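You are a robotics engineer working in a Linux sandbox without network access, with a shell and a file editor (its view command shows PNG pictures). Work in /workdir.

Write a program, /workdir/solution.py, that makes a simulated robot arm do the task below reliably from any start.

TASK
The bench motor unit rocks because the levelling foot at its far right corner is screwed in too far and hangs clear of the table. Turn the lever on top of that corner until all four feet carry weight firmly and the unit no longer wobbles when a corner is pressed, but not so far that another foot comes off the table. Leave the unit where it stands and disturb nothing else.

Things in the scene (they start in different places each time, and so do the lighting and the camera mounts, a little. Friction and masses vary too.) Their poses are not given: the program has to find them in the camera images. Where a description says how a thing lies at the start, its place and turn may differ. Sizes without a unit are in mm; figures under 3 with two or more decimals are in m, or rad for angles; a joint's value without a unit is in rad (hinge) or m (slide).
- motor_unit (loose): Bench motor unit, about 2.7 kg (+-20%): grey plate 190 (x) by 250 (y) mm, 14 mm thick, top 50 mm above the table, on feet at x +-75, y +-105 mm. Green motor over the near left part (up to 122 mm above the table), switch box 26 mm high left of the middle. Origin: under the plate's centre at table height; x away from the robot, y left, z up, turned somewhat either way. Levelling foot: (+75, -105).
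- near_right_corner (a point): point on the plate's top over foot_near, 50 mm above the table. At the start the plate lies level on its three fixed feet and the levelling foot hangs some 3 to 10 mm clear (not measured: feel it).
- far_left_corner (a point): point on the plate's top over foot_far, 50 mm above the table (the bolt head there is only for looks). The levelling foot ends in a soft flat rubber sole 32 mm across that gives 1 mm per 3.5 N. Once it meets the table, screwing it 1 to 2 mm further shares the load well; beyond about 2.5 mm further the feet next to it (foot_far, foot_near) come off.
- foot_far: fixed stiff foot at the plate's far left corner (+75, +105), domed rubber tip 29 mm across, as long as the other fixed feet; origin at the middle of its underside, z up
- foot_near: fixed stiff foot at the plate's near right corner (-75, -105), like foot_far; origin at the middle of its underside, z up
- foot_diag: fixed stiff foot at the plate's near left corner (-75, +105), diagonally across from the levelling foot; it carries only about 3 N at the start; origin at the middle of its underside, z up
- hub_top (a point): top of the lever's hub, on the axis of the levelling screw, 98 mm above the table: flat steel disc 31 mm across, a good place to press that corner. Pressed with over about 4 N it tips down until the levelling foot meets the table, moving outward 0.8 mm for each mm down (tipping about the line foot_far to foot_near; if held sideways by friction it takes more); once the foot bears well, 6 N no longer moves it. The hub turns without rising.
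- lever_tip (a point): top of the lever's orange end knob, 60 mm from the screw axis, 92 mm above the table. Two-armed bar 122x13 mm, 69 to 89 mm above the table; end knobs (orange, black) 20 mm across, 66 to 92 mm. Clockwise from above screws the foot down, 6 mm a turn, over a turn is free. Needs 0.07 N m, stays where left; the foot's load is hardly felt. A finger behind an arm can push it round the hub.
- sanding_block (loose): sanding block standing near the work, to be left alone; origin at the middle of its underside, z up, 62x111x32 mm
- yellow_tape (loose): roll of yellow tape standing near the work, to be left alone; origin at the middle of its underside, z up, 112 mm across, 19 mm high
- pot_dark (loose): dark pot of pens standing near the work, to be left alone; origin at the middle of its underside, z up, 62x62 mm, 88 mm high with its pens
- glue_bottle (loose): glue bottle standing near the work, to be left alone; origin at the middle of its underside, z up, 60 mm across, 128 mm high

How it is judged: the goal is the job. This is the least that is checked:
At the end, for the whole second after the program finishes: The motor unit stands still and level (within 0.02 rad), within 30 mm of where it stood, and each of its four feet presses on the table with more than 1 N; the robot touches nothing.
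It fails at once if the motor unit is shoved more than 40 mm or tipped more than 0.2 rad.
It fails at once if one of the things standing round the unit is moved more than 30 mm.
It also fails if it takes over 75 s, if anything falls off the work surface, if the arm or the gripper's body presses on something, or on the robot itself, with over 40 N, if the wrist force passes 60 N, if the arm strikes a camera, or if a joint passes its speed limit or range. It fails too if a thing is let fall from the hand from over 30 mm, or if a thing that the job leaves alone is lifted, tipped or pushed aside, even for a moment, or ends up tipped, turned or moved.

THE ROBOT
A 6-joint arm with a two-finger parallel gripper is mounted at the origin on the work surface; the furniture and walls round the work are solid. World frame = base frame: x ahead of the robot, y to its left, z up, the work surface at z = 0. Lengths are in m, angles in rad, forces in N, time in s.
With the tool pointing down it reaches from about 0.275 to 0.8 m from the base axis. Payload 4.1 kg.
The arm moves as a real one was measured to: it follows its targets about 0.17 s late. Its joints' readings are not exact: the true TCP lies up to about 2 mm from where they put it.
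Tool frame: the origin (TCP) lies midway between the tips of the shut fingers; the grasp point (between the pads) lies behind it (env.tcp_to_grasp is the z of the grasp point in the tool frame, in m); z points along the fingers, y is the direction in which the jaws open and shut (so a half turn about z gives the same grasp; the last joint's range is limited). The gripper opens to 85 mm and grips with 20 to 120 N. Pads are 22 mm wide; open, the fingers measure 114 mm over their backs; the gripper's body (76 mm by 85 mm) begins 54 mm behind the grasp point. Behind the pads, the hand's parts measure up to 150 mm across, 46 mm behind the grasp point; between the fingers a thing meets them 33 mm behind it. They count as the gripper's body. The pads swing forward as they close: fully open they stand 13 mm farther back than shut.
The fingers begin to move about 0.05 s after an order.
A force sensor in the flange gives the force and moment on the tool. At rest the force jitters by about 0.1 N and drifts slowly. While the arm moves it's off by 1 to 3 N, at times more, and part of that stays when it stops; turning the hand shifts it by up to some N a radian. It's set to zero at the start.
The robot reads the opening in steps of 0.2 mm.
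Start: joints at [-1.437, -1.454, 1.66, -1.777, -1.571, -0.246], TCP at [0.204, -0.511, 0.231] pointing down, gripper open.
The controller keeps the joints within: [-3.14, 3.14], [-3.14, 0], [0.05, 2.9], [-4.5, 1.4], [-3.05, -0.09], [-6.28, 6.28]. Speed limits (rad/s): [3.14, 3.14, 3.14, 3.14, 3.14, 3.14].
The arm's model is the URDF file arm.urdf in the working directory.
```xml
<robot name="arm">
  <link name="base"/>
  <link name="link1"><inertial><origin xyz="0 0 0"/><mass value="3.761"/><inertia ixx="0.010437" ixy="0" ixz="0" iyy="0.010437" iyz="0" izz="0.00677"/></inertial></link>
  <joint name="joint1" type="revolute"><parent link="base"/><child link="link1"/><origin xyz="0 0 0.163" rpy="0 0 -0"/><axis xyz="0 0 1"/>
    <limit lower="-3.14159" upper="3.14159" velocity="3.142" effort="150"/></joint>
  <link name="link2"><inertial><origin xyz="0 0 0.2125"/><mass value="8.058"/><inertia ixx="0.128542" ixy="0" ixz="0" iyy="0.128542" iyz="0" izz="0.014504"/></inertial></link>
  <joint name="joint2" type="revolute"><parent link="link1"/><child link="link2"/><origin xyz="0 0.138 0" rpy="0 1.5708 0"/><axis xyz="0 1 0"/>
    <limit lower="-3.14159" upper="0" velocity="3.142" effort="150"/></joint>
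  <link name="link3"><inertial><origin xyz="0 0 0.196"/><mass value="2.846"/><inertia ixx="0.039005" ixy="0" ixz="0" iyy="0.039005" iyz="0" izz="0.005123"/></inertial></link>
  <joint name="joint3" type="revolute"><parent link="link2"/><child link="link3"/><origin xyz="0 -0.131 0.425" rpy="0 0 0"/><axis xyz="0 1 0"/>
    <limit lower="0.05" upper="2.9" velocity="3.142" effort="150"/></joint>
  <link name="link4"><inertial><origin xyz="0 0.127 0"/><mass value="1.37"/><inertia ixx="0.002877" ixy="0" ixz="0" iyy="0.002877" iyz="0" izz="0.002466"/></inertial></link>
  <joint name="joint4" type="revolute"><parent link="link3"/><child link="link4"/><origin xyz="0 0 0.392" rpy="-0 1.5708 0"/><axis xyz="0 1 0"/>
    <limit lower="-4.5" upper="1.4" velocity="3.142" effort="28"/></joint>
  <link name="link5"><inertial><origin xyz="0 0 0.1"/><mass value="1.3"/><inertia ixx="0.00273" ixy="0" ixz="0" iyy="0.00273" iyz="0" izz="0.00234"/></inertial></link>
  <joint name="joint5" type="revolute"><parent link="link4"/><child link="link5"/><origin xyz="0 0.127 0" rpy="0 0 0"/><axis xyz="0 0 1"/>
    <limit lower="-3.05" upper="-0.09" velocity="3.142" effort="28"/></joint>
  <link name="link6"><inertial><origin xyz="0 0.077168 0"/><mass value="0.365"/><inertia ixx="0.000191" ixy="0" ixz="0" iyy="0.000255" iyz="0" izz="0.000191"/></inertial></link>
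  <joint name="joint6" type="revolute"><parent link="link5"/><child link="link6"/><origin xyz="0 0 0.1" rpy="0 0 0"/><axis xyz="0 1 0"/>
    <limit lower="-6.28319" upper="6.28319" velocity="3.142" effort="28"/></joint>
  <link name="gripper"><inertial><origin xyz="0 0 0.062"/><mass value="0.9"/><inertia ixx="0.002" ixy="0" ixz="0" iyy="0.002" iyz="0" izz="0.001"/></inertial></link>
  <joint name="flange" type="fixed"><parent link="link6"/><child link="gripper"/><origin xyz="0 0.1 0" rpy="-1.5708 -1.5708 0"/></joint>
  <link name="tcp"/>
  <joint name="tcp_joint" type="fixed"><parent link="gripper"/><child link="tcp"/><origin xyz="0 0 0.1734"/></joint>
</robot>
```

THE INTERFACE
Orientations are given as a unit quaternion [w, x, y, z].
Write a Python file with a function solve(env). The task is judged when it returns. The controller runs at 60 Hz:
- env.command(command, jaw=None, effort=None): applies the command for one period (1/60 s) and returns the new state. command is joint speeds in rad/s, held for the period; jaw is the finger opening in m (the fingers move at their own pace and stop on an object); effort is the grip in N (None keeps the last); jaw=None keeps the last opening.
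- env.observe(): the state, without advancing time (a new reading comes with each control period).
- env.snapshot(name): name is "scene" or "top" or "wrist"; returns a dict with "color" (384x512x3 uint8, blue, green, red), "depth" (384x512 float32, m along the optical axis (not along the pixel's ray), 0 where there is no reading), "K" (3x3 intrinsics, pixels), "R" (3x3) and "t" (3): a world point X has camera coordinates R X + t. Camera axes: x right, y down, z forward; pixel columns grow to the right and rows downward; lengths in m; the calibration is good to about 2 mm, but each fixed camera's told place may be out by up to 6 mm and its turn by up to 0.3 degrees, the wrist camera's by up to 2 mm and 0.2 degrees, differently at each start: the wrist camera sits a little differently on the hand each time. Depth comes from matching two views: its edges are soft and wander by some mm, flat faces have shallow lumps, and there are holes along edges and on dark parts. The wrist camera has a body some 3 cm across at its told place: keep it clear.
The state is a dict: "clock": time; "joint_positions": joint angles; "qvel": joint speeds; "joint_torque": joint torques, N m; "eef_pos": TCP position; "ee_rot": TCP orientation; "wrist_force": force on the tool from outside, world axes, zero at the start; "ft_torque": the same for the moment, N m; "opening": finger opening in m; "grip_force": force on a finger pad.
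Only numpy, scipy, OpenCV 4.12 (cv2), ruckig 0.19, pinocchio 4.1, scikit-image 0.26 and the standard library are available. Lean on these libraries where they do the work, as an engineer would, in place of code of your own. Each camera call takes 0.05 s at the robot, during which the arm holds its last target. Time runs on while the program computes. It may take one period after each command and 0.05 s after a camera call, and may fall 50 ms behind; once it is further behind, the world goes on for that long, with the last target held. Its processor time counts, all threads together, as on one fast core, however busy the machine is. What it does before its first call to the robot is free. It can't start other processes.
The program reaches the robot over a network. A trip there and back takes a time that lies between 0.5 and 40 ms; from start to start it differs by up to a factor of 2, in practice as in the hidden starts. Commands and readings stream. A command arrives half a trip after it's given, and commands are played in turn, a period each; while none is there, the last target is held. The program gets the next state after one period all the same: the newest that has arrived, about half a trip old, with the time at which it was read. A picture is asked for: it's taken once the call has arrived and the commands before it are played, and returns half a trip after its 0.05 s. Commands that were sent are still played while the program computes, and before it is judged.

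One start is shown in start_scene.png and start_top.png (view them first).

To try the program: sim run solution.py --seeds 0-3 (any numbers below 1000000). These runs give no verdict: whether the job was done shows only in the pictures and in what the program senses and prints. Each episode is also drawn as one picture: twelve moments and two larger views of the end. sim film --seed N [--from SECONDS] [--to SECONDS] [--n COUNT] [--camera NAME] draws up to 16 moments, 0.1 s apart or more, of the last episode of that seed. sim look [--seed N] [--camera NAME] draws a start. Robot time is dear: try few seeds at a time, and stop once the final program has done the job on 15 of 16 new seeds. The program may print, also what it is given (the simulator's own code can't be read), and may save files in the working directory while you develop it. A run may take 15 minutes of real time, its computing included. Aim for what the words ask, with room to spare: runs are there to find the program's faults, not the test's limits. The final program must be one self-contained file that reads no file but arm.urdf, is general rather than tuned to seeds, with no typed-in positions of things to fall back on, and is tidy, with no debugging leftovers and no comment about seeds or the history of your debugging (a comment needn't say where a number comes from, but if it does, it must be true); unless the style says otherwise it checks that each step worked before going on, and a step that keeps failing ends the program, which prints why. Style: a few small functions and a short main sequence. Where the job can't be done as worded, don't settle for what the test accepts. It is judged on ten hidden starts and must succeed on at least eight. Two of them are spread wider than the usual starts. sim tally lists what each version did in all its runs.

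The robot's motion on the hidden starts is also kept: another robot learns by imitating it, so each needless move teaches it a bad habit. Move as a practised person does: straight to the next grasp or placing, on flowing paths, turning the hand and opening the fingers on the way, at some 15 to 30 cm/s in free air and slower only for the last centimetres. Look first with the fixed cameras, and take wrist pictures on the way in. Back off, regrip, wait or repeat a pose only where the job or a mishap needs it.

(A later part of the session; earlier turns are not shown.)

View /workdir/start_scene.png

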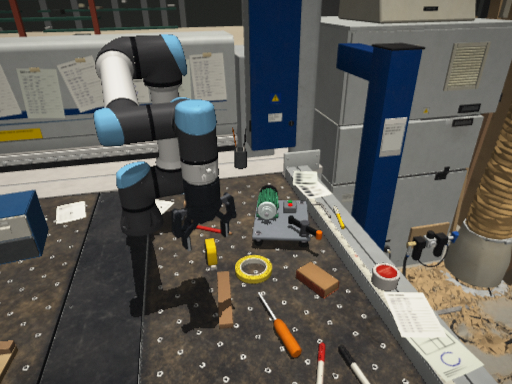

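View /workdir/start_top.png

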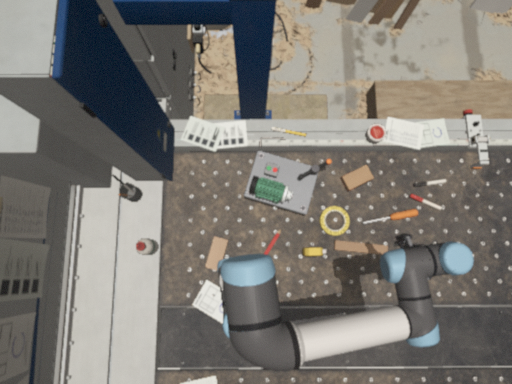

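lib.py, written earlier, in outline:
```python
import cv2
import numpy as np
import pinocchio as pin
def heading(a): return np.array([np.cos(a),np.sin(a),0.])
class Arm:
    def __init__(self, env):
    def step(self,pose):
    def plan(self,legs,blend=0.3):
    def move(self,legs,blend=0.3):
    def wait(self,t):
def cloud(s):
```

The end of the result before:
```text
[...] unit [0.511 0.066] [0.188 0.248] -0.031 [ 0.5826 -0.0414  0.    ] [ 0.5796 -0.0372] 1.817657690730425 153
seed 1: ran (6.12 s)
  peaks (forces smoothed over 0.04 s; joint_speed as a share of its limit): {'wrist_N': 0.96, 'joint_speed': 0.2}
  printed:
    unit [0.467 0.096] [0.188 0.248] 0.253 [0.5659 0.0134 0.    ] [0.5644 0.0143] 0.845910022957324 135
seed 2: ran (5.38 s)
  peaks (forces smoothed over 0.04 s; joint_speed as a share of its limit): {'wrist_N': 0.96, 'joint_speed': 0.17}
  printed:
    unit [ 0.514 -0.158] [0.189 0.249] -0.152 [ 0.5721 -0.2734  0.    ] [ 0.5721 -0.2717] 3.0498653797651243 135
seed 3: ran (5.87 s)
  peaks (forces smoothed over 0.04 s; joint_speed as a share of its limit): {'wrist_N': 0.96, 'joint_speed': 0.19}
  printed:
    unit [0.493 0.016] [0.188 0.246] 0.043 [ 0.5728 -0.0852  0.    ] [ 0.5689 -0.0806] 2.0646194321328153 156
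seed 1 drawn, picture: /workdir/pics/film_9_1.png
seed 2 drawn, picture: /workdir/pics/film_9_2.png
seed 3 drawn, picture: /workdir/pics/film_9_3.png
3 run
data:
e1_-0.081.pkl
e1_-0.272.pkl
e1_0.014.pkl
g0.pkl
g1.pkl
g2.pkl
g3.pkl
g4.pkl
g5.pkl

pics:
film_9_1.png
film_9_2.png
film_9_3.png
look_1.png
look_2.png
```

```bash
cd /workdir; cat > v3.py <<'E'
from lib import *
import pickle,glob
rows=[]
for f in sorted(glob.glob('data/e1*')):
    D=pickle.load(open(f,'rb'));r=[]
    for n in('w0','w2'):
        s=D[n];P=cloud(s)
        h=cv2.applyColorMap(np.clip(np.nan_to_num(P[...,2]-.04)/0.07*255,0,255).astype('u1'),cv2.COLORMAP_JET);h[s['depth']==0]=0
        r+=[s['color'],h]
    rows.append(np.hstack(r))
cv2.imwrite('v.png',np.vstack(rows))
E
python v3.py
```

View /workdir/v.png

View /workdir/pics/film_9_1.png

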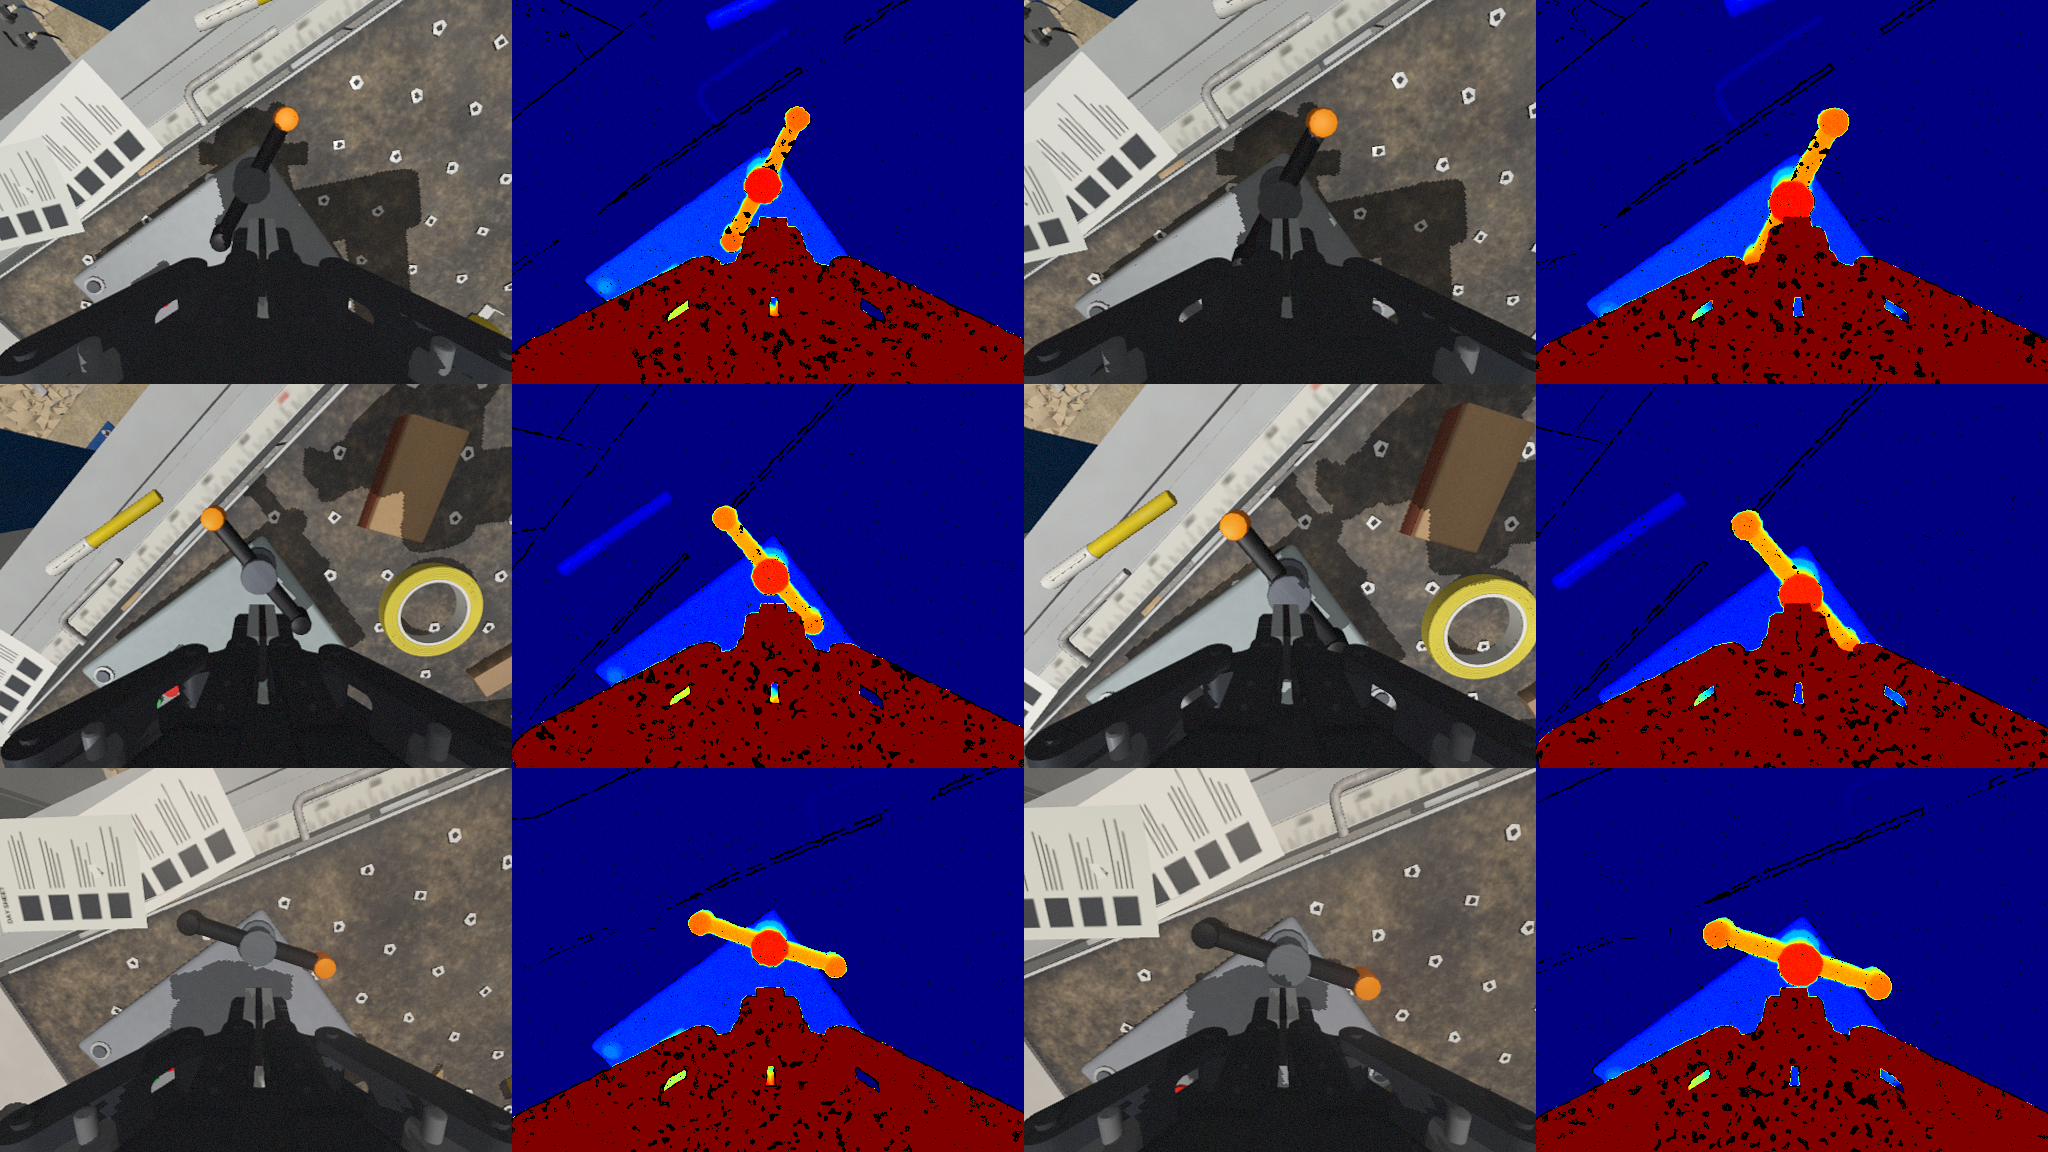

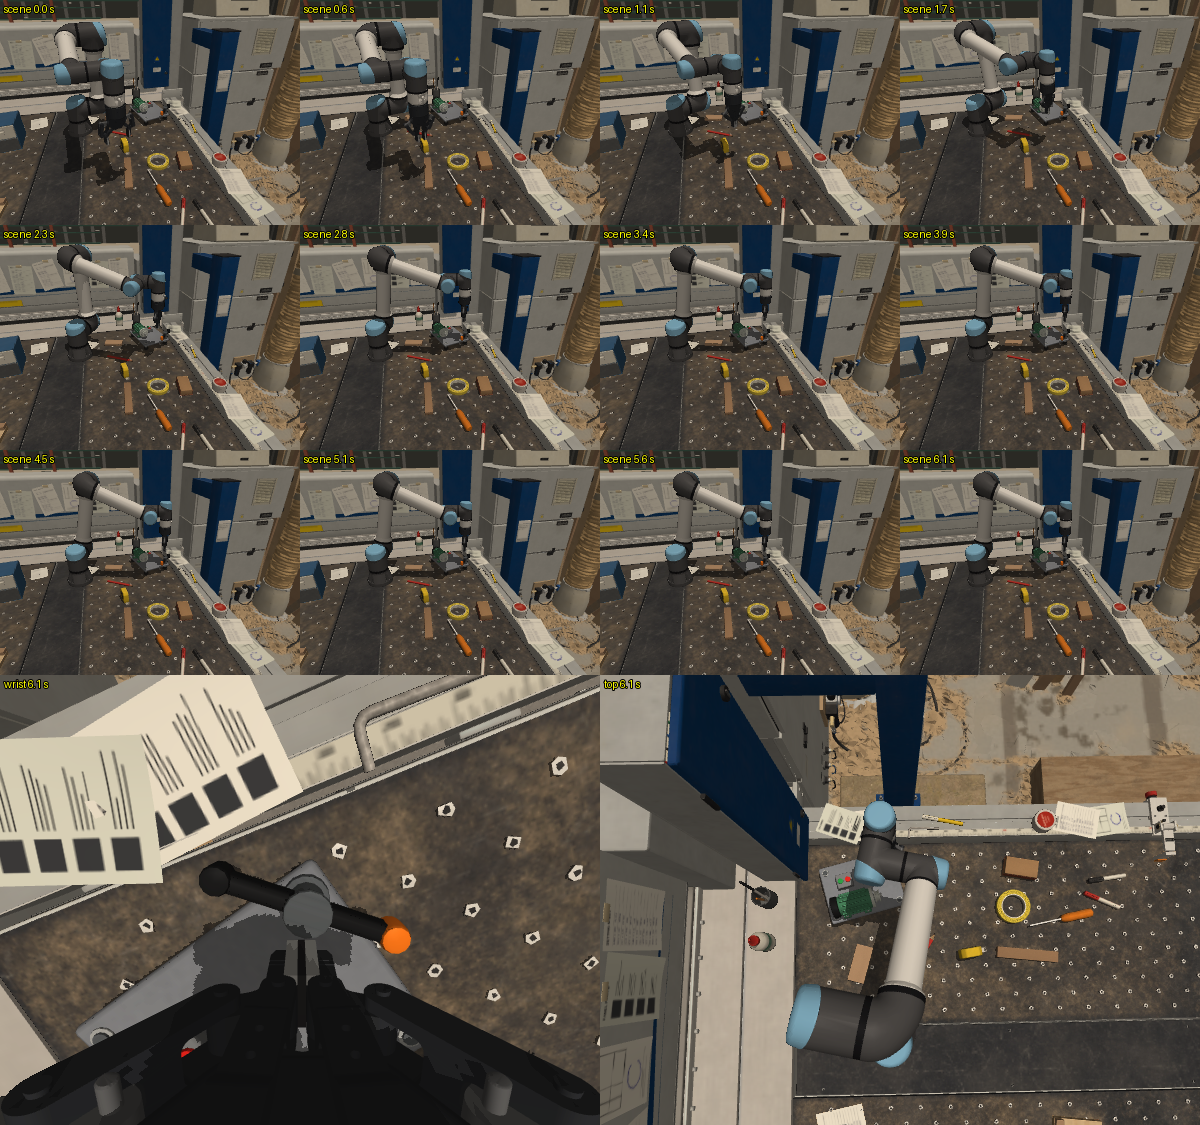

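```bash
cd /workdir; cat >> lib.py <<'E'
def find_lever(s,guess):
    P=cloud(s); z=P[...,2]
    near=(np.hypot(P[...,0]-guess[0],P[...,1]-guess[1])<.09)&(z>.07)&(z<.115)
    mid=near&(np.hypot(P[...,0]-guess[0],P[...,1]-guess[1])<.03)
    top=np.percentile(z[mid],85)
    disc=cv2.morphologyEx((mid&(abs(z-top)<.003)).astype('u1'),cv2.MORPH_OPEN,np.ones((3,3)))>0
    (cx,cy),r=cv2.minEnclosingCircle(P[disc][:,:2].astype('f4'))
    hub=np.r_[cx,cy,np.median(z[disc])]
    L=P[near&(z>hub[2]-.016)]-hub; L=L[:,0]+1j*L[:,1]; L=L[(abs(L)>.025)&(abs(L)<.072)]
    a=np.angle((L**2).sum())/2
    print('hub',hub.round(4),P[disc].mean(0).round(4),round(r,4),round(a%np.pi,3),len(L))
    return hub,a
E
cat > t.py <<'E'
from lib import *
import pickle,glob,time
np.set_printoptions(suppress=True,linewidth=200,precision=4)
for f in sorted(glob.glob('data/e1*')):
    D=pickle.load(open(f,'rb'));print(D['hub'])
    for n in('w0','w1','w2'):
        t=time.time();find_lever(D[n],D['hub']);print(time.time()-t)
L=D['log'];P=cloud(D['w2'])-L[-1,6:9];a=L[-1,5]
x=P@heading(a);y=P@heading(a+np.pi/2)
for z in np.arange(-.004,.07,.004):
    m=(P[...,2]>z)&(P[...,2]<z+.004)
    if m.sum()>3: print(round(z,3),np.percentile(x[m],[2,50,98]),np.percentile(y[m],[1,99]))
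print(L[::8,[0,2,3,4,6,7,8,9,10,11]])
E
python t.py
cat > e2_main.py <<'E'
import pickle
def press(arm,hub,o,v,D,name):
    d=.78*o-UP
    top=hub+.008*o
    arm.move([(top-.012*d,.12),(top-.005*d,.03)],.25)
    D[name+'a']=arm.env.snapshot('wrist')
    arm.tag+=1
    p=arm.pose.copy();F=[]
    for i in range(1000):
        p[:3]+=d*v*DT; arm.step(p); F.append(arm.state['wrist_force'])
        if i>30 and -(F[-1]-np.mean(F[20:30],0))@d>10: break
        if p[2]<hub[2]-.018: break
    arm.tag+=1
    arm.wait(.5); D[name+'b']=arm.env.snapshot('wrist')
    arm.tag+=1
    arm.move([(top-.002*d,.012),(top-.012*d,.04)],.25); arm.wait(.3)
    arm.tag+=1
def solve(env):
    arm=Arm(env);D={}
    D['top']=env.snapshot('top')
    hub,yaw,ang=find_unit(D['top'])
    out=yaw-np.arctan2(75,105);o=heading(out)
    arm.move([(np.r_[hub+.08*UP,out],.28)],.6)
    D['w0']=env.snapshot('wrist')
    hub,a=find_lever(D['w0'],hub)
    press(arm,hub,o,.004,D,'p1')
    press(arm,hub,o,.008,D,'p2')
    D['log']=np.array(arm.log);D['hub']=hub;D['o']=o
    pickle.dump(D,open(f'data/e2_{hub[1]:.3f}.pkl','wb'))
E
cat lib.py e2_main.py > e2.py; sim run e2.py --seeds 1-3
```

```text
[ 0.5689 -0.0806  0.098 ]
hub [ 0.5738 -0.0796  0.1004] [ 0.5747 -0.0799  0.1004] 0.0152 2.086 1575
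0.03469109535217285
hub [ 0.5739 -0.0794  0.1004] [ 0.5746 -0.08    0.1003] 0.0154 2.078 1593
0.013399839401245117
hub [ 0.5749 -0.0795  0.1003] [ 0.5758 -0.0806  0.1003] 0.0152 2.061 1748
0.013059616088867188
[ 0.5721 -0.2717  0.098 ]
hub [ 0.5678 -0.2721  0.0988] [ 0.5686 -0.2721  0.0987] 0.0152 3.038 1648
0.01241159439086914
hub [ 0.5681 -0.2719  0.0988] [ 0.5686 -0.272   0.0988] 0.0153 3.037 1642
0.013188600540161133
hub [ 0.5681 -0.2721  0.0988] [ 0.5703 -0.2745  0.0988] 0.0149 3.046 1977
0.01433253288269043
[0.5644 0.0143 0.098 ]
hub [0.5712 0.0093 0.0994] [0.5716 0.0094 0.0993] 0.0152 0.876 1765
0.012542247772216797
hub [0.5708 0.0099 0.0993] [0.5715 0.0096 0.0993] 0.015 0.874 1784
0.011871337890625
hub [0.5709 0.0094 0.0993] [0.5717 0.009  0.0993] 0.0152 0.873 2544
0.012119054794311523
-0.004 [-0.0578 -0.0054  0.0075] [-0.0192  0.1142]
0.0 [-0.0532  0.0035  0.0082] [-0.0597  0.0902]
0.004 [-0.035   0.0089  0.0104] [-0.0389  0.0675]
0.008 [-0.0376  0.0101  0.0111] [-0.0114  0.0905]
0.012 [-0.014   0.0072  0.0109] [-0.0501  0.0479]
0.016 [-0.0326  0.0069  0.011 ] [-0.049  0.055]
0.02 [-0.0247  0.007   0.0109] [-0.0395  0.0383]
0.024 [-0.0285  0.007   0.0109] [-0.0501  0.0336]
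0.028 [-0.0199  0.0089  0.011 ] [-0.0513  0.0389]
0.032 [-0.0187  0.0103  0.011 ] [-0.0484  0.0457]
0.036 [-0.0147  0.0067  0.011 ] [-0.0354  0.0433]
0.04 [-0.0162  0.0088  0.0128] [-0.0413  0.0684]
0.044 [-0.0137  0.0109  0.0134] [-0.0456  0.0436]
0.048 [-0.011   0.0111  0.0131] [-0.0388  0.0409]
0.052 [-0.0088  0.0112  0.0133] [-0.0377  0.0418]
0.056 [-0.0085  0.0054  0.012 ] [-0.0368  0.0398]
0.06 [-0.0088  0.0106  0.0126] [-0.0434  0.0458]
0.064 [-0.0085  0.0112  0.0163] [-0.0456  0.0501]
0.068 [-0.0058  0.0113  0.0169] [-0.0466  0.0509]
[[ 0.0917  0.2039 -0.5108  0.2313  0.2039 -0.5108  0.2313  0.0831 -0.1764 -0.0796]
 [ 0.225   0.2047 -0.5097  0.2312  0.2039 -0.5108  0.2313 -0.0684 -0.1515 -0.2443]
 [ 0.3583  0.2105 -0.5012  0.2303  0.2044 -0.5101  0.2312  0.0656 -0.079  -0.1188]
 [ 0.4917  0.2248 -0.4804  0.2282  0.2081 -0.5046  0.2306 -0.6419 -0.7806  0.2373]
 [ 0.625   0.2447 -0.4514  0.2253  0.2188 -0.4894  0.2291 -0.4503 -0.0661  0.1144]
 [ 0.7583  0.2658 -0.4207  0.2222  0.2361 -0.4646  0.2266 -0.0509  0.4175 -1.3022]
 [ 0.8917  0.2868 -0.39    0.219   0.2564 -0.4354  0.2237  0.433   0.014   0.0985]
 [ 1.025   0.3079 -0.3594  0.2159  0.2773 -0.4051  0.2207  0.0805  0.4089  0.0994]
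 [ 1.1583  0.3289 -0.3287  0.2128  0.2984 -0.3745  0.2176 -0.0942  0.1012 -0.7735]
 [ 1.2917  0.35   -0.298   0.2097  0.3194 -0.3438  0.2144  0.7292  0.9811  1.1983]
 [ 1.425   0.3711 -0.2674  0.2066  0.3405 -0.3132  0.2113  2.4775  1.8848 -0.4836]
 [ 1.5583  0.3921 -0.2367  0.2035  0.3615 -0.2826  0.2081  0.9253  1.5443  0.263 ]
 [ 1.6917  0.4132 -0.206   0.2004  0.3826 -0.252   0.205   1.1895  1.4453  0.0304]
 [ 1.825   0.4342 -0.1753  0.1973  0.4036 -0.2213  0.2019  1.702   2.4231  0.9784]
 [ 1.9583  0.4553 -0.1447  0.1941  0.4246 -0.1907  0.1988  1.5507  2.1148 -0.1123]
 [ 2.0917  0.4764 -0.114   0.191   0.4456 -0.1601  0.1957  2.2612  2.3857 -0.399 ]
 [ 2.225   0.4974 -0.0833  0.1879  0.4667 -0.1295  0.1926  3.3979  3.6181 -0.0293]
 [ 2.3583  0.5185 -0.0527  0.1848  0.4877 -0.0988  0.1896  1.7318  2.7763  0.5283]
 [ 2.4917  0.539  -0.0228  0.1818  0.5087 -0.0682  0.1865  2.1493  3.7917 -0.1702]
 [ 2.625   0.5551  0.0007  0.1794  0.5294 -0.038   0.1835  2.0375  4.162   0.8671]
 [ 2.7583  0.5629  0.0121  0.1782  0.5472 -0.0117  0.1807  2.0254  3.8294  1.1785]
 [ 2.8917  0.5644  0.0142  0.178   0.5584  0.0052  0.1789  2.0087  4.5994  0.1885]
 [ 3.125   0.5644  0.0143  0.178   0.564   0.0136  0.178   2.0667  3.9378  0.0881]
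 [ 3.2583  0.5644  0.0143  0.178   0.5643  0.0141  0.178   2.4103  3.8472  0.0288]
 [ 3.3917  0.5644  0.0143  0.178   0.5644  0.0142  0.178   1.9692  3.8527  0.0092]
 [ 3.525   0.5644  0.0143  0.178   0.5644  0.0143  0.178   2.1008  3.7301  0.2332]
 [ 3.75    0.5644  0.0143  0.1767  0.5644  0.0143  0.178   2.2506  3.9121 -0.0376]
 [ 3.8833  0.5644  0.0143  0.1671  0.5645  0.0143  0.1772  2.1735  3.8404  0.676 ]
 [ 4.0167  0.5644  0.0143  0.1538  0.5646  0.0142  0.1712  1.9332  4.2853  0.5426]
 [ 4.15    0.5644  0.0143  0.1418  0.5645  0.0142  0.1598  2.3909  3.968   0.7867]
 [ 4.2833  0.5644  0.0143  0.138   0.5645  0.0143  0.1476  2.0089  4.4911 -0.2224]
 [ 4.4167  0.5644  0.0143  0.138   0.5644  0.0143  0.1405  2.3543  3.6047  0.0524]
 [ 4.55    0.5644  0.0143  0.138   0.5644  0.0143  0.1385  2.4034  3.9705  0.0931]
 [ 4.6833  0.5644  0.0143  0.138   0.5644  0.0143  0.1381  2.252   4.1385  0.2513]]
seed 1: ran (17.66 s)
  peaks (forces smoothed over 0.04 s; joint_speed as a share of its limit): {'wrist_N': 12.08, 'joint_speed': 0.2}
  printed:
    unit [0.467 0.096] [0.188 0.248] 0.253 [0.5659 0.0134 0.    ] [0.5644 0.0143] 0.845910022957324 135
    hub [0.5712 0.0093 0.0994] [0.5716 0.0094 0.0993] 0.0152 0.876 1765
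seed 2: ran (14.53 s)
  peaks (forces smoothed over 0.04 s; joint_speed as a share of its limit): {'wrist_N': 12.13, 'joint_speed': 0.17}
  printed:
    unit [ 0.514 -0.158] [0.189 0.249] -0.152 [ 0.5721 -0.2734  0.    ] [ 0.5721 -0.2717] 3.0498653797651243 135
    hub [ 0.5678 -0.2721  0.0988] [ 0.5686 -0.2721  0.0987] 0.0152 3.038 1648
seed 3: ran (18.96 s)
  peaks (forces smoothed over 0.04 s; joint_speed as a share of its limit): {'wrist_N': 11.79, 'joint_speed': 0.19}
  printed:
    unit [0.493 0.016] [0.188 0.246] 0.043 [ 0.5728 -0.0852  0.    ] [ 0.5689 -0.0806] 2.0646194321328153 156
    hub [ 0.5738 -0.0796  0.1004] [ 0.5747 -0.0799  0.1004] 0.0152 2.086 1575
seed 1 drawn, picture: /workdir/pics/film_12_1.png
seed 2 drawn, picture: /workdir/pics/film_12_2.png
seed 3 drawn, picture: /workdir/pics/film_12_3.png
3 run
```

```bash
cd /workdir; cat > plot.py <<'E'
import numpy as np,cv2
def plot(series,xr,yr,W=640,H=400,title=''):
    im=np.full((H,W,3),255,'u1')
    f=lambda x,y:np.stack([(np.asarray(x)-xr[0])/(xr[1]-xr[0])*W,H-(np.asarray(y)-yr[0])/(yr[1]-yr[0])*H],-1).astype('i4')
    for x in range(int(xr[0]),int(xr[1])+1):
        cv2.polylines(im,[f([x,x],yr)],0,(225,)*3);cv2.putText(im,str(x),tuple(map(int,f(x,yr[0])-[0,3])),0,.35,(0,0,0))
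    for y in range(int(yr[0]),int(yr[1])+1):
        cv2.polylines(im,[f(xr,[y,y])],0,(225,)*3);cv2.putText(im,str(y),tuple(map(int,f(xr[0],y))),0,.35,(0,0,0))
    for x,y,c in series: cv2.polylines(im,[f(x,y)],0,c,1,cv2.LINE_AA)
    cv2.putText(im,title,(30,20),0,.5,(0,0,0))
    return im
E
cat > t.py <<'E'
from lib import *
from plot import plot
import pickle,glob,time
np.set_printoptions(suppress=True,linewidth=200,precision=4)
rows=[]
for f in sorted(glob.glob('data/e2*')):
    D=pickle.load(open(f,'rb'));L=D['log'];o=D['o'];r=[]
    for k in(1,5):
        S=[];m=L[:,1]==k;F0=L[m][20:35,9:12].mean(0)
        for tags,cs in(((k,k+1),[(0,0,255),(255,0,0),(0,150,0)]),((k+2,),[(180,180,255),(255,200,200),(150,220,150)])):
            m=np.isin(L[:,1],tags);F=L[m,9:12]-F0;x=(D['hub'][2]-L[m,8])*1e3
            S+=[(x,F[:,2]-.78*F@o,cs[0]),(x,F[:,2],cs[1]),(x,-F@o,cs[2])]
        r.append(plot(S,(-6,16),(-4,14),900,400,f))
    rows.append(np.hstack(r))
    def plane(s):
        P=cloud(s);u=(P-D['hub'])@o;w=(P-D['hub'])@np.cross(UP,o)
        m=(abs(P[...,2]-.047)<.011)&(np.hypot(u,w)>.035)&(u<-.02)&(u>-.12)&(w>-.01)&(w<.17)
        A=np.c_[u[m],w[m],np.ones(m.sum())];z=P[m][:,2];g=np.ones(len(z),bool)
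        for t in(.003,.002,.001,.001,.001):
            c=np.linalg.lstsq(A[g],z[g],rcond=None)[0];g=abs(A@c-z)<t
        return c*[122,122,1000],g.sum(),np.std((A@c-z)[g])*1e3
    for n in('p1a','p1b','p2a','p2b'):print(n,plane(D[n]))
cv2.imwrite('v.png',np.vstack(rows))
E
python t.py
```

View /workdir/v.png

```text
p1a (array([-0.2342, -0.1304, 52.6609]), np.int64(2931), np.float64(0.49088421278818034))
p1b (array([-10.8337,  -0.4298,  42.5441]), np.int64(463), np.float64(0.5195708718470358))
p2a (array([-0.3719, -0.0688, 52.5601]), np.int64(2904), np.float64(0.49401786538140136))
p2b (array([-11.5057,  -0.5732,  41.9504]), np.int64(432), np.float64(0.5129378563643228))
p1a (array([-1.1534, -0.9379, 50.9912]), np.int64(3113), np.float64(0.4980055110910802))
p1b (array([-7.5211, -3.7477, 46.532 ]), np.int64(1120), np.float64(0.5166244866893142))
p2a (array([-0.8969, -0.8604, 51.0266]), np.int64(3079), np.float64(0.49601347051453554))
p2b (array([-7.3719, -3.8018, 46.2093]), np.int64(1089), np.float64(0.5203172143109619))
p1a (array([-0.2628, -0.2745, 51.7144]), np.int64(2717), np.float64(0.49658749668414537))
p1b (array([-9.0286, -0.5144, 43.1819]), np.int64(723), np.float64(0.5045161977234575))
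p2a (array([-0.1094, -0.1652, 51.7316]), np.int64(2742), np.float64(0.4873222316632805))
p2b (array([-10.059 ,  -0.526 ,  42.4033]), np.int64(672), np.float64(0.5107350067242894))
```

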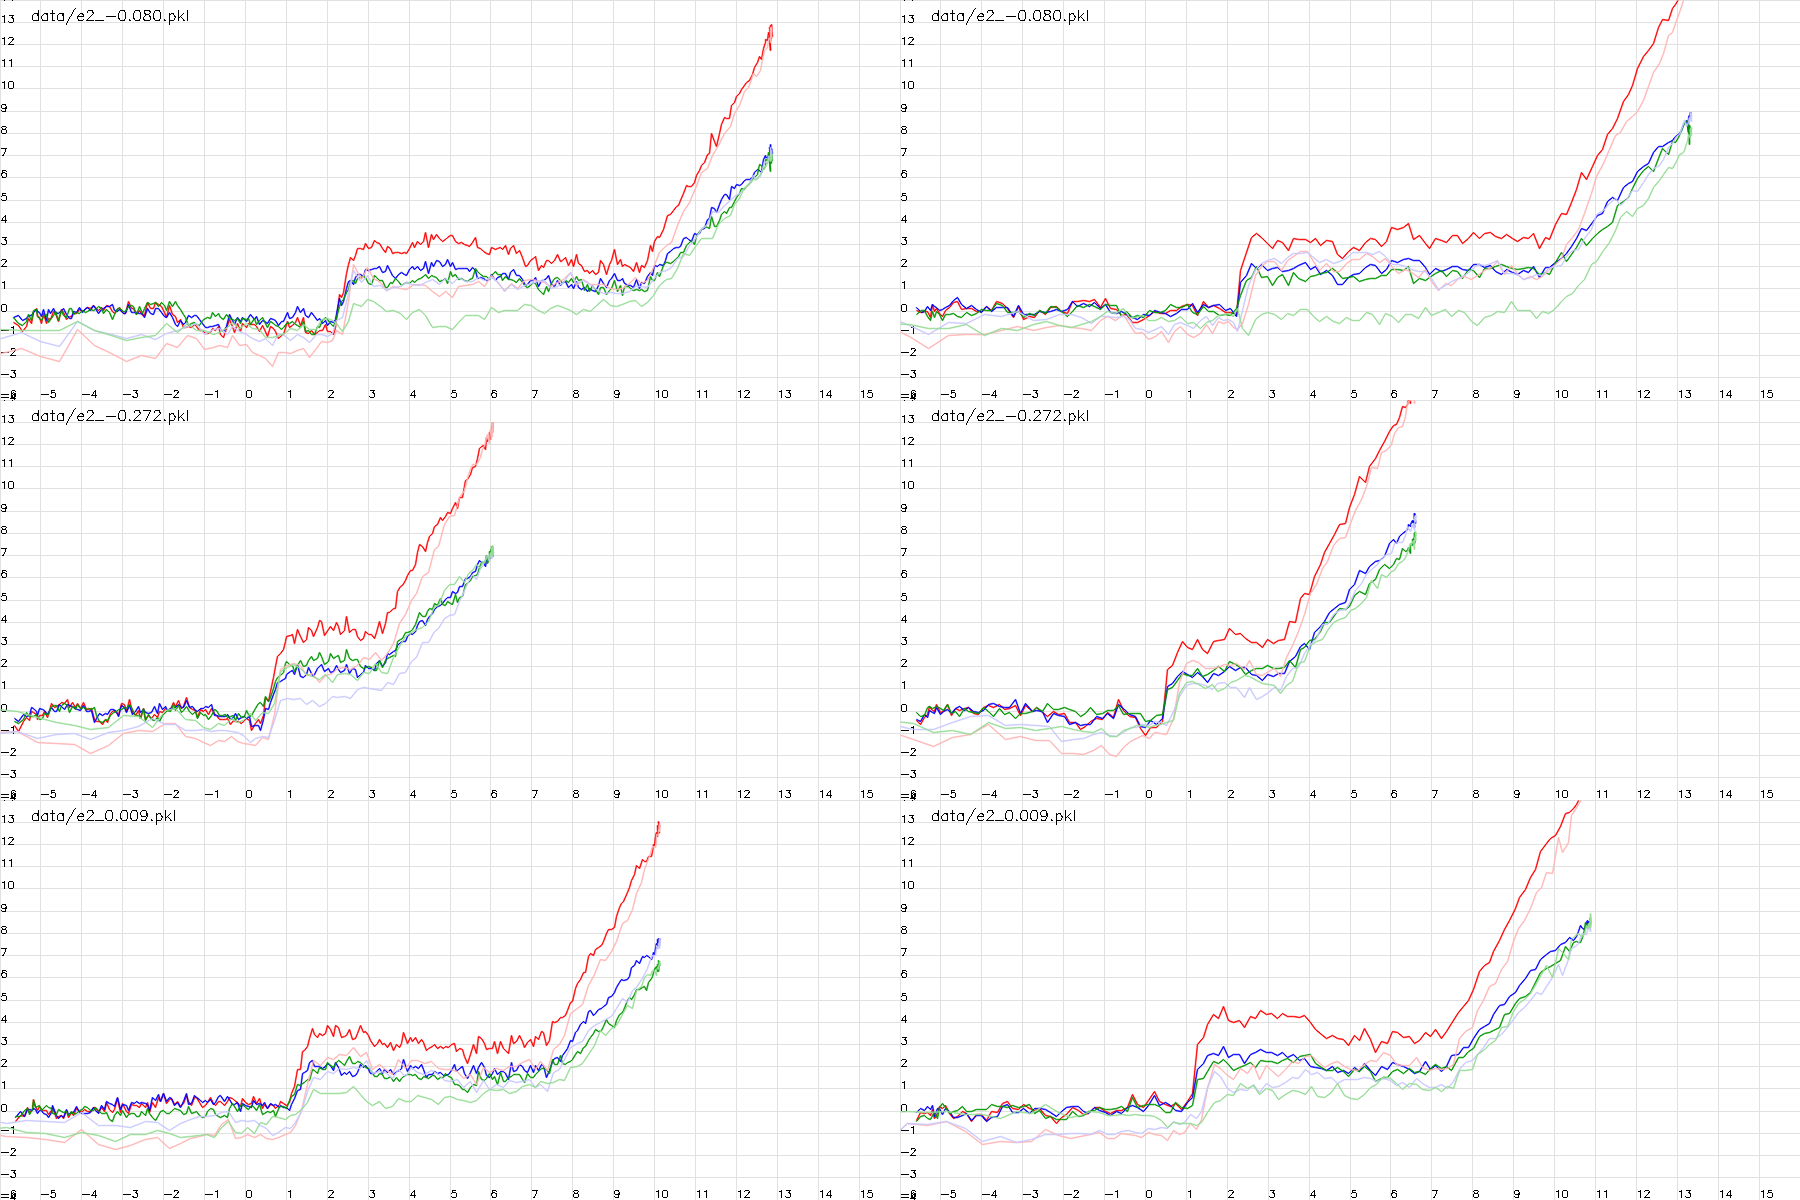

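```bash
cd /workdir; cat > e3_main.py <<'E'
import pickle
def press(arm,hub,o,lead,D,lim):
    d=.78*o-UP
    top=hub+.008*o
    arm.move(lead+[(top-.012*d,.15),(top-.004*d,.04)],.25)
    arm.tag=len(D['turn'])*10+1
    p=arm.pose.copy();F=[];X=[]
    for i in range(1000):
        p[:3]+=d*.007*DT; arm.step(p); F.append(arm.state['wrist_force']);X.append(hub[2]-arm.state['eef_pos'][2])
        if i>25 and -(F[-1]-np.mean(F[15:25],0))@d>lim: break
        if p[2]<hub[2]-.02: break
    arm.wait(.2)
    arm.tag+=1
    return -(np.array(F)-np.mean(F[15:25],0))@d,np.array(X)
def turn(arm,hub,bar,adv,o):
    R=.043;sweep=adv/.006*2*np.pi
    bar=max((bar,bar+np.pi),key=lambda b:heading(b+1.2)@o)
    at=lambda a,z:hub+R*heading(a)+z*UP
    end=bar+.5-sweep
    legs=[(hub+.010*UP+.004*o,.08),(at(bar+1.4,.010),.15),(at(bar+1.2,-.023),.12)]
    legs+=[(at(a,-.023),.15) for a in np.linspace(bar+1.2,end,80)[1:]]
    arm.move(legs,.25);arm.wait(.1)
    return bar-sweep,[(at(end+.2,-.012),.1),(at(end+.2,.014),.15)]
def solve(env):
    arm=Arm(env);D={'turn':[]}
    hub,yaw,ang=find_unit(env.snapshot('top'))
    out=yaw-np.arctan2(75,105);o=heading(out)
    arm.move([(np.r_[hub+.08*UP,out],.28)],.6)
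    hub,bar=find_lever(env.snapshot('wrist'),hub)
    F,X=press(arm,hub,o,[],D,10)
    tr=X[np.argmax(F>8)]-.0014-X[np.argmax((F>1.8)&(X>-.002))]
    print('travel',tr)
    for adv in [tr,.001,.001,.001,.001,.001]:
        bar,lead=turn(arm,hub,bar,adv,o);D['turn'].append(adv)
        arm.move(lead+[(hub+.06*UP+.01*o,.2)]);arm.wait(.1)
        h2,b2=find_lever(env.snapshot('wrist'),hub)
        print('pred',bar%np.pi,'err deg',np.degrees((b2-bar+np.pi/2)%np.pi-np.pi/2))
        D['turn'][-1]-=((b2-bar+np.pi/2)%np.pi-np.pi/2)*.006/2/np.pi
        bar=b2
        press(arm,hub,o,[],D,17)
    arm.move([(hub+.06*UP,.1)])
    D['log']=np.array(arm.log);D['hub']=hub;D['o']=o
    pickle.dump(D,open(f'data/e3_{hub[1]:.3f}.pkl','wb'))
E
cat lib.py e3_main.py > e3.py; sim run e3.py --seeds 2-3
cat > t.py <<'E'
from lib import *
from plot import plot
import pickle,glob,time
np.set_printoptions(suppress=True,linewidth=200,precision=3)
rows=[]
for f in sorted(glob.glob('data/e3*')):
    D=pickle.load(open(f,'rb'));L=D['log'];o=D['o'];S=[]
    print(np.cumsum(D['turn'])*1e3)
    for k in range(7):
        m=L[:,1]==k*10+1;F=L[m,9:12]-L[m][15:25,9:12].mean(0);x=(D['hub'][2]-L[m,8])*1e3
        S+=[(x,F[:,2]-.78*F@o,[(0,0,0),(0,0,255),(0,150,0),(255,0,0),(200,0,200),(0,160,220),(200,200,0)][k])]
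    rows.append(plot(S,(-4,14),(-2,22),1100,700,f))
m=L[:,1]==2;F=L[m,9:12]-L[m][60:70,9:12].mean(0);t=np.arange(m.sum())/60
r=np.hypot(*(L[m,6:8]-D['hub'][:2]).T)*1e3
p=plot([(t,F[:,0],(0,0,255)),(t,F[:,1],(0,150,0)),(t,F[:,2],(255,0,0)),(t,r-40,(0,0,0))],(0,6),(-8,8),2200,400)
cv2.imwrite('v.png',np.vstack([np.hstack(rows),p]))
E
python t.py
```

View /workdir/v.png

```text
seed 2: ran (37.28 s)
  peaks (forces smoothed over 0.04 s; joint_speed as a share of its limit): {'wrist_N': 17.68, 'joint_speed': 0.19}
  printed:
    unit [ 0.514 -0.158] [0.189 0.249] -0.152 [ 0.5721 -0.2734  0.    ] [ 0.5721 -0.2717] 3.0498653797651243 135
    hub [ 0.5678 -0.2721  0.0988] [ 0.5686 -0.2721  0.0987] 0.0152 3.038 1648
    travel 0.002399772933885781
    hub [ 0.5681 -0.2716  0.0988] [ 0.5704 -0.274   0.0987] 0.0152 0.62 1994
    pred 0.5251523330723713 err deg 5.4554223384477405
    hub [ 0.568  -0.2719  0.0989] [ 0.5703 -0.2736  0.0989] 0.0149 2.706 1084
    pred 2.714762517358328 err deg -0.4856699982331111
    hub [ 0.5688 -0.2715  0.0991] [ 0.5715 -0.2745  0.0991] 0.0149 1.659 1567
    pred 1.6590884256144078 err deg 0.017931951273968155
    hub [ 0.5678 -0.2722  0.0993] [ 0.5708 -0.2742  0.0993] 0.0153 0.681 2034
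    pred 0.6122038460088479 err deg 3.934584850796564
    hub [ 0.5678 -0.272   0.0996] [ 0.5704 -0.2738  0.0995] 0.0149 2.761 1123
    pred 2.7752704087475335 err deg -0.8021562464374956
    hub [ 0.5676 -0.2717  0.0999] [ 0.5699 -0.2737  0.0998] 0.015 1.724 1641
    pred 1.7140725899351625 err deg 0.5584351340147944
seed 3: ran (41.92 s)
  peaks (forces smoothed over 0.04 s; joint_speed as a share of its limit): {'wrist_N': 18.2, 'joint_speed': 0.19}
  printed:
    unit [0.493 0.016] [0.188 0.246] 0.043 [ 0.5728 -0.0852  0.    ] [ 0.5689 -0.0806] 2.0646194321328153 156
    hub [ 0.5738 -0.0796  0.1004] [ 0.5747 -0.0799  0.1004] 0.0152 2.086 1575
    travel 0.007813601053791417
    hub [ 0.5741 -0.0801  0.1003] [ 0.5775 -0.0815  0.1003] 0.015 0.213 1726
    pred 0.18642228130230087 err deg 1.5263099774343167
    hub [ 0.5744 -0.0798  0.1005] [ 0.5769 -0.0816  0.1005] 0.0148 2.308 1001
    pred 2.307456518207765 err deg 0.04005774112460177
    hub [ 0.5744 -0.0797  0.1007] [ 0.5782 -0.0817  0.1007] 0.0151 1.356 1832
    pred 1.2609581064847033 err deg 5.466365001095707
    hub [ 0.5739 -0.08    0.1009] [ 0.5773 -0.0815  0.1009] 0.015 0.357 1765
    pred 0.30916662267300943 err deg 2.750314600918991
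    hub [ 0.5739 -0.0797  0.1013] [ 0.577  -0.0816  0.1012] 0.0149 2.462 1061
    pred 2.4515637703179154 err deg 0.6027412086949319
    hub [ 0.574  -0.0794  0.1016] [ 0.578  -0.0818  0.1015] 0.0151 1.52 2005
    pred 1.4148860377504948 err deg 6.035337601082028
seed 2 drawn, picture: /workdir/pics/film_14_2.png
seed 3 drawn, picture: /workdir/pics/film_14_3.png
2 run
[ 7.788  8.787  9.696 10.651 11.641 12.54 ]
[2.309 3.317 4.317 5.251 6.264 7.255]
```

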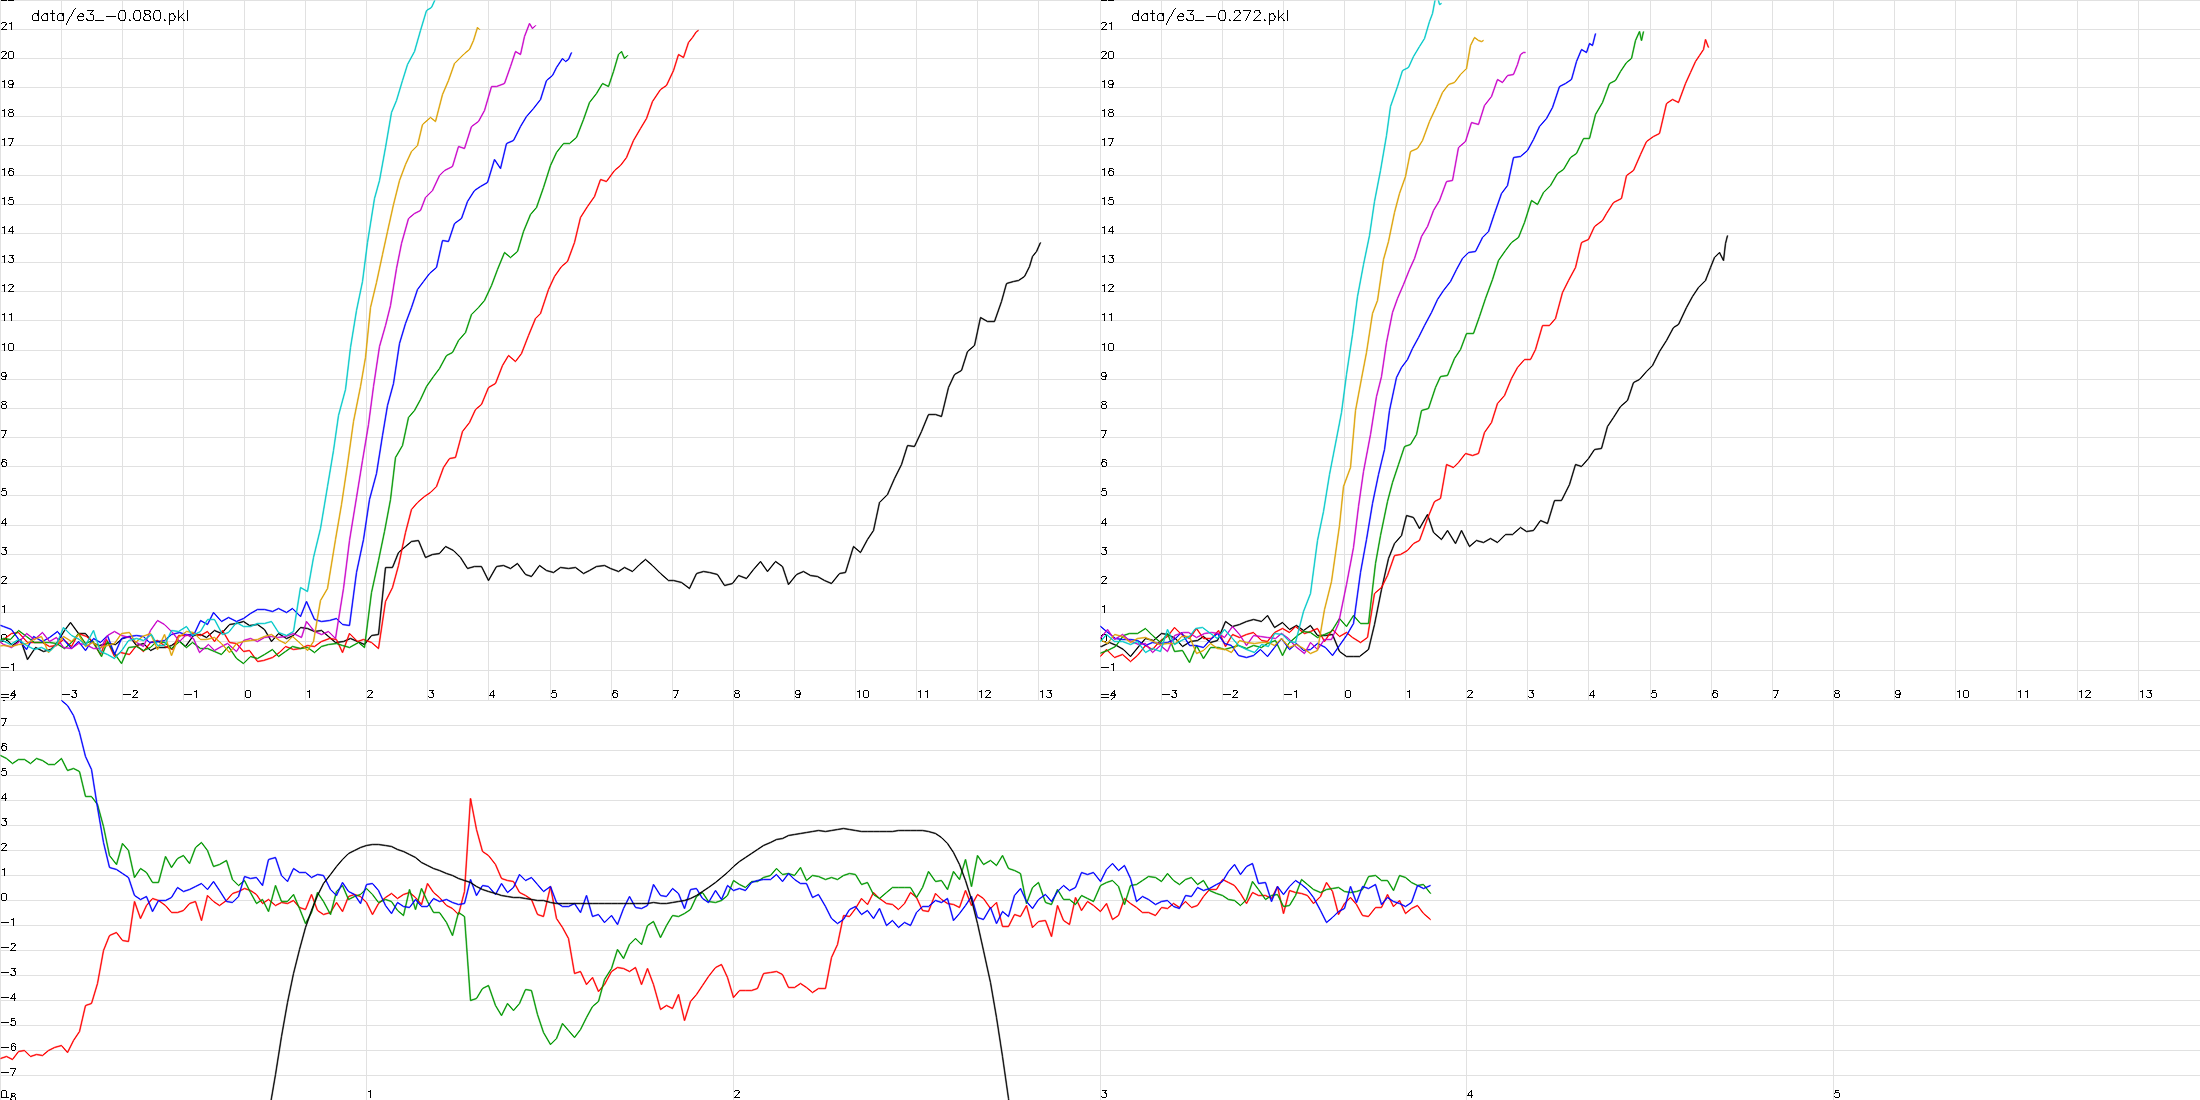

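```bash
cd /workdir; cat > t.py <<'E'
from lib import *
from plot import plot
import pickle,glob,time
np.set_printoptions(suppress=True,linewidth=200,precision=3)
D=pickle.load(open('data/e3_-0.080.pkl','rb'));L=D['log']
m=L[:,1]==2;F=L[m,9:12]-L[m][55:65,9:12].mean(0);t=np.arange(m.sum())/60
d=L[m,6:8]-D['hub'][:2];r=np.hypot(*d.T);e=d/r[:,None];a=np.arctan2(e[:,1],e[:,0])-L[m,5]
p=plot([(t,(F[:,:2]*e).sum(1),(0,0,255)),(t,F[:,1]*e[:,0]-F[:,0]*e[:,1],(0,150,0)),(t,F[:,2],(255,0,0)),(t,r*1e3-40,(0,0,0)),(t,a,(200,0,200))],(0,5),(-8,8),1500,450)
D=pickle.load(open('data/e1_0.014.pkl','rb'));L=D['log']
s=D['w1'];P=cloud(s)-L[np.argmax(L[:,0]>3.5),6:9];a=L[-1,5]
x=P@heading(a);y=P@heading(a+np.pi/2);z=P[...,2]
m=(z>-.005)&(z<.07)&(x>.005)&(x<.016)
im=np.full((700,800,3),255,'u1')
for k in range(-5,8):
    cv2.line(im,(0,650-80*k),(800,650-80*k),(200,)*3);cv2.line(im,(400+80*k,0),(400+80*k,700),(200,)*3)
for Y,Z,c in zip(y[m],z[m],s['color'][m]): cv2.circle(im,(int(400+Y*8000),int(650-Z*8000)),2,tuple(int(min(v*2,220)) for v in c),-1)
c=cv2.resize(cv2.convertScaleAbs(s['color'][200:320,200:320],alpha=3),(700,700),interpolation=cv2.INTER_CUBIC)
cv2.imwrite('v.png',np.vstack([p,np.hstack([im,c])]))
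E
python t.py; sim film --seed 3 --from 6 --to 10.5 --n 16 --camera wrist
```

View /workdir/v.png

```text
picture: /workdir/pics/part_0_3.png
```

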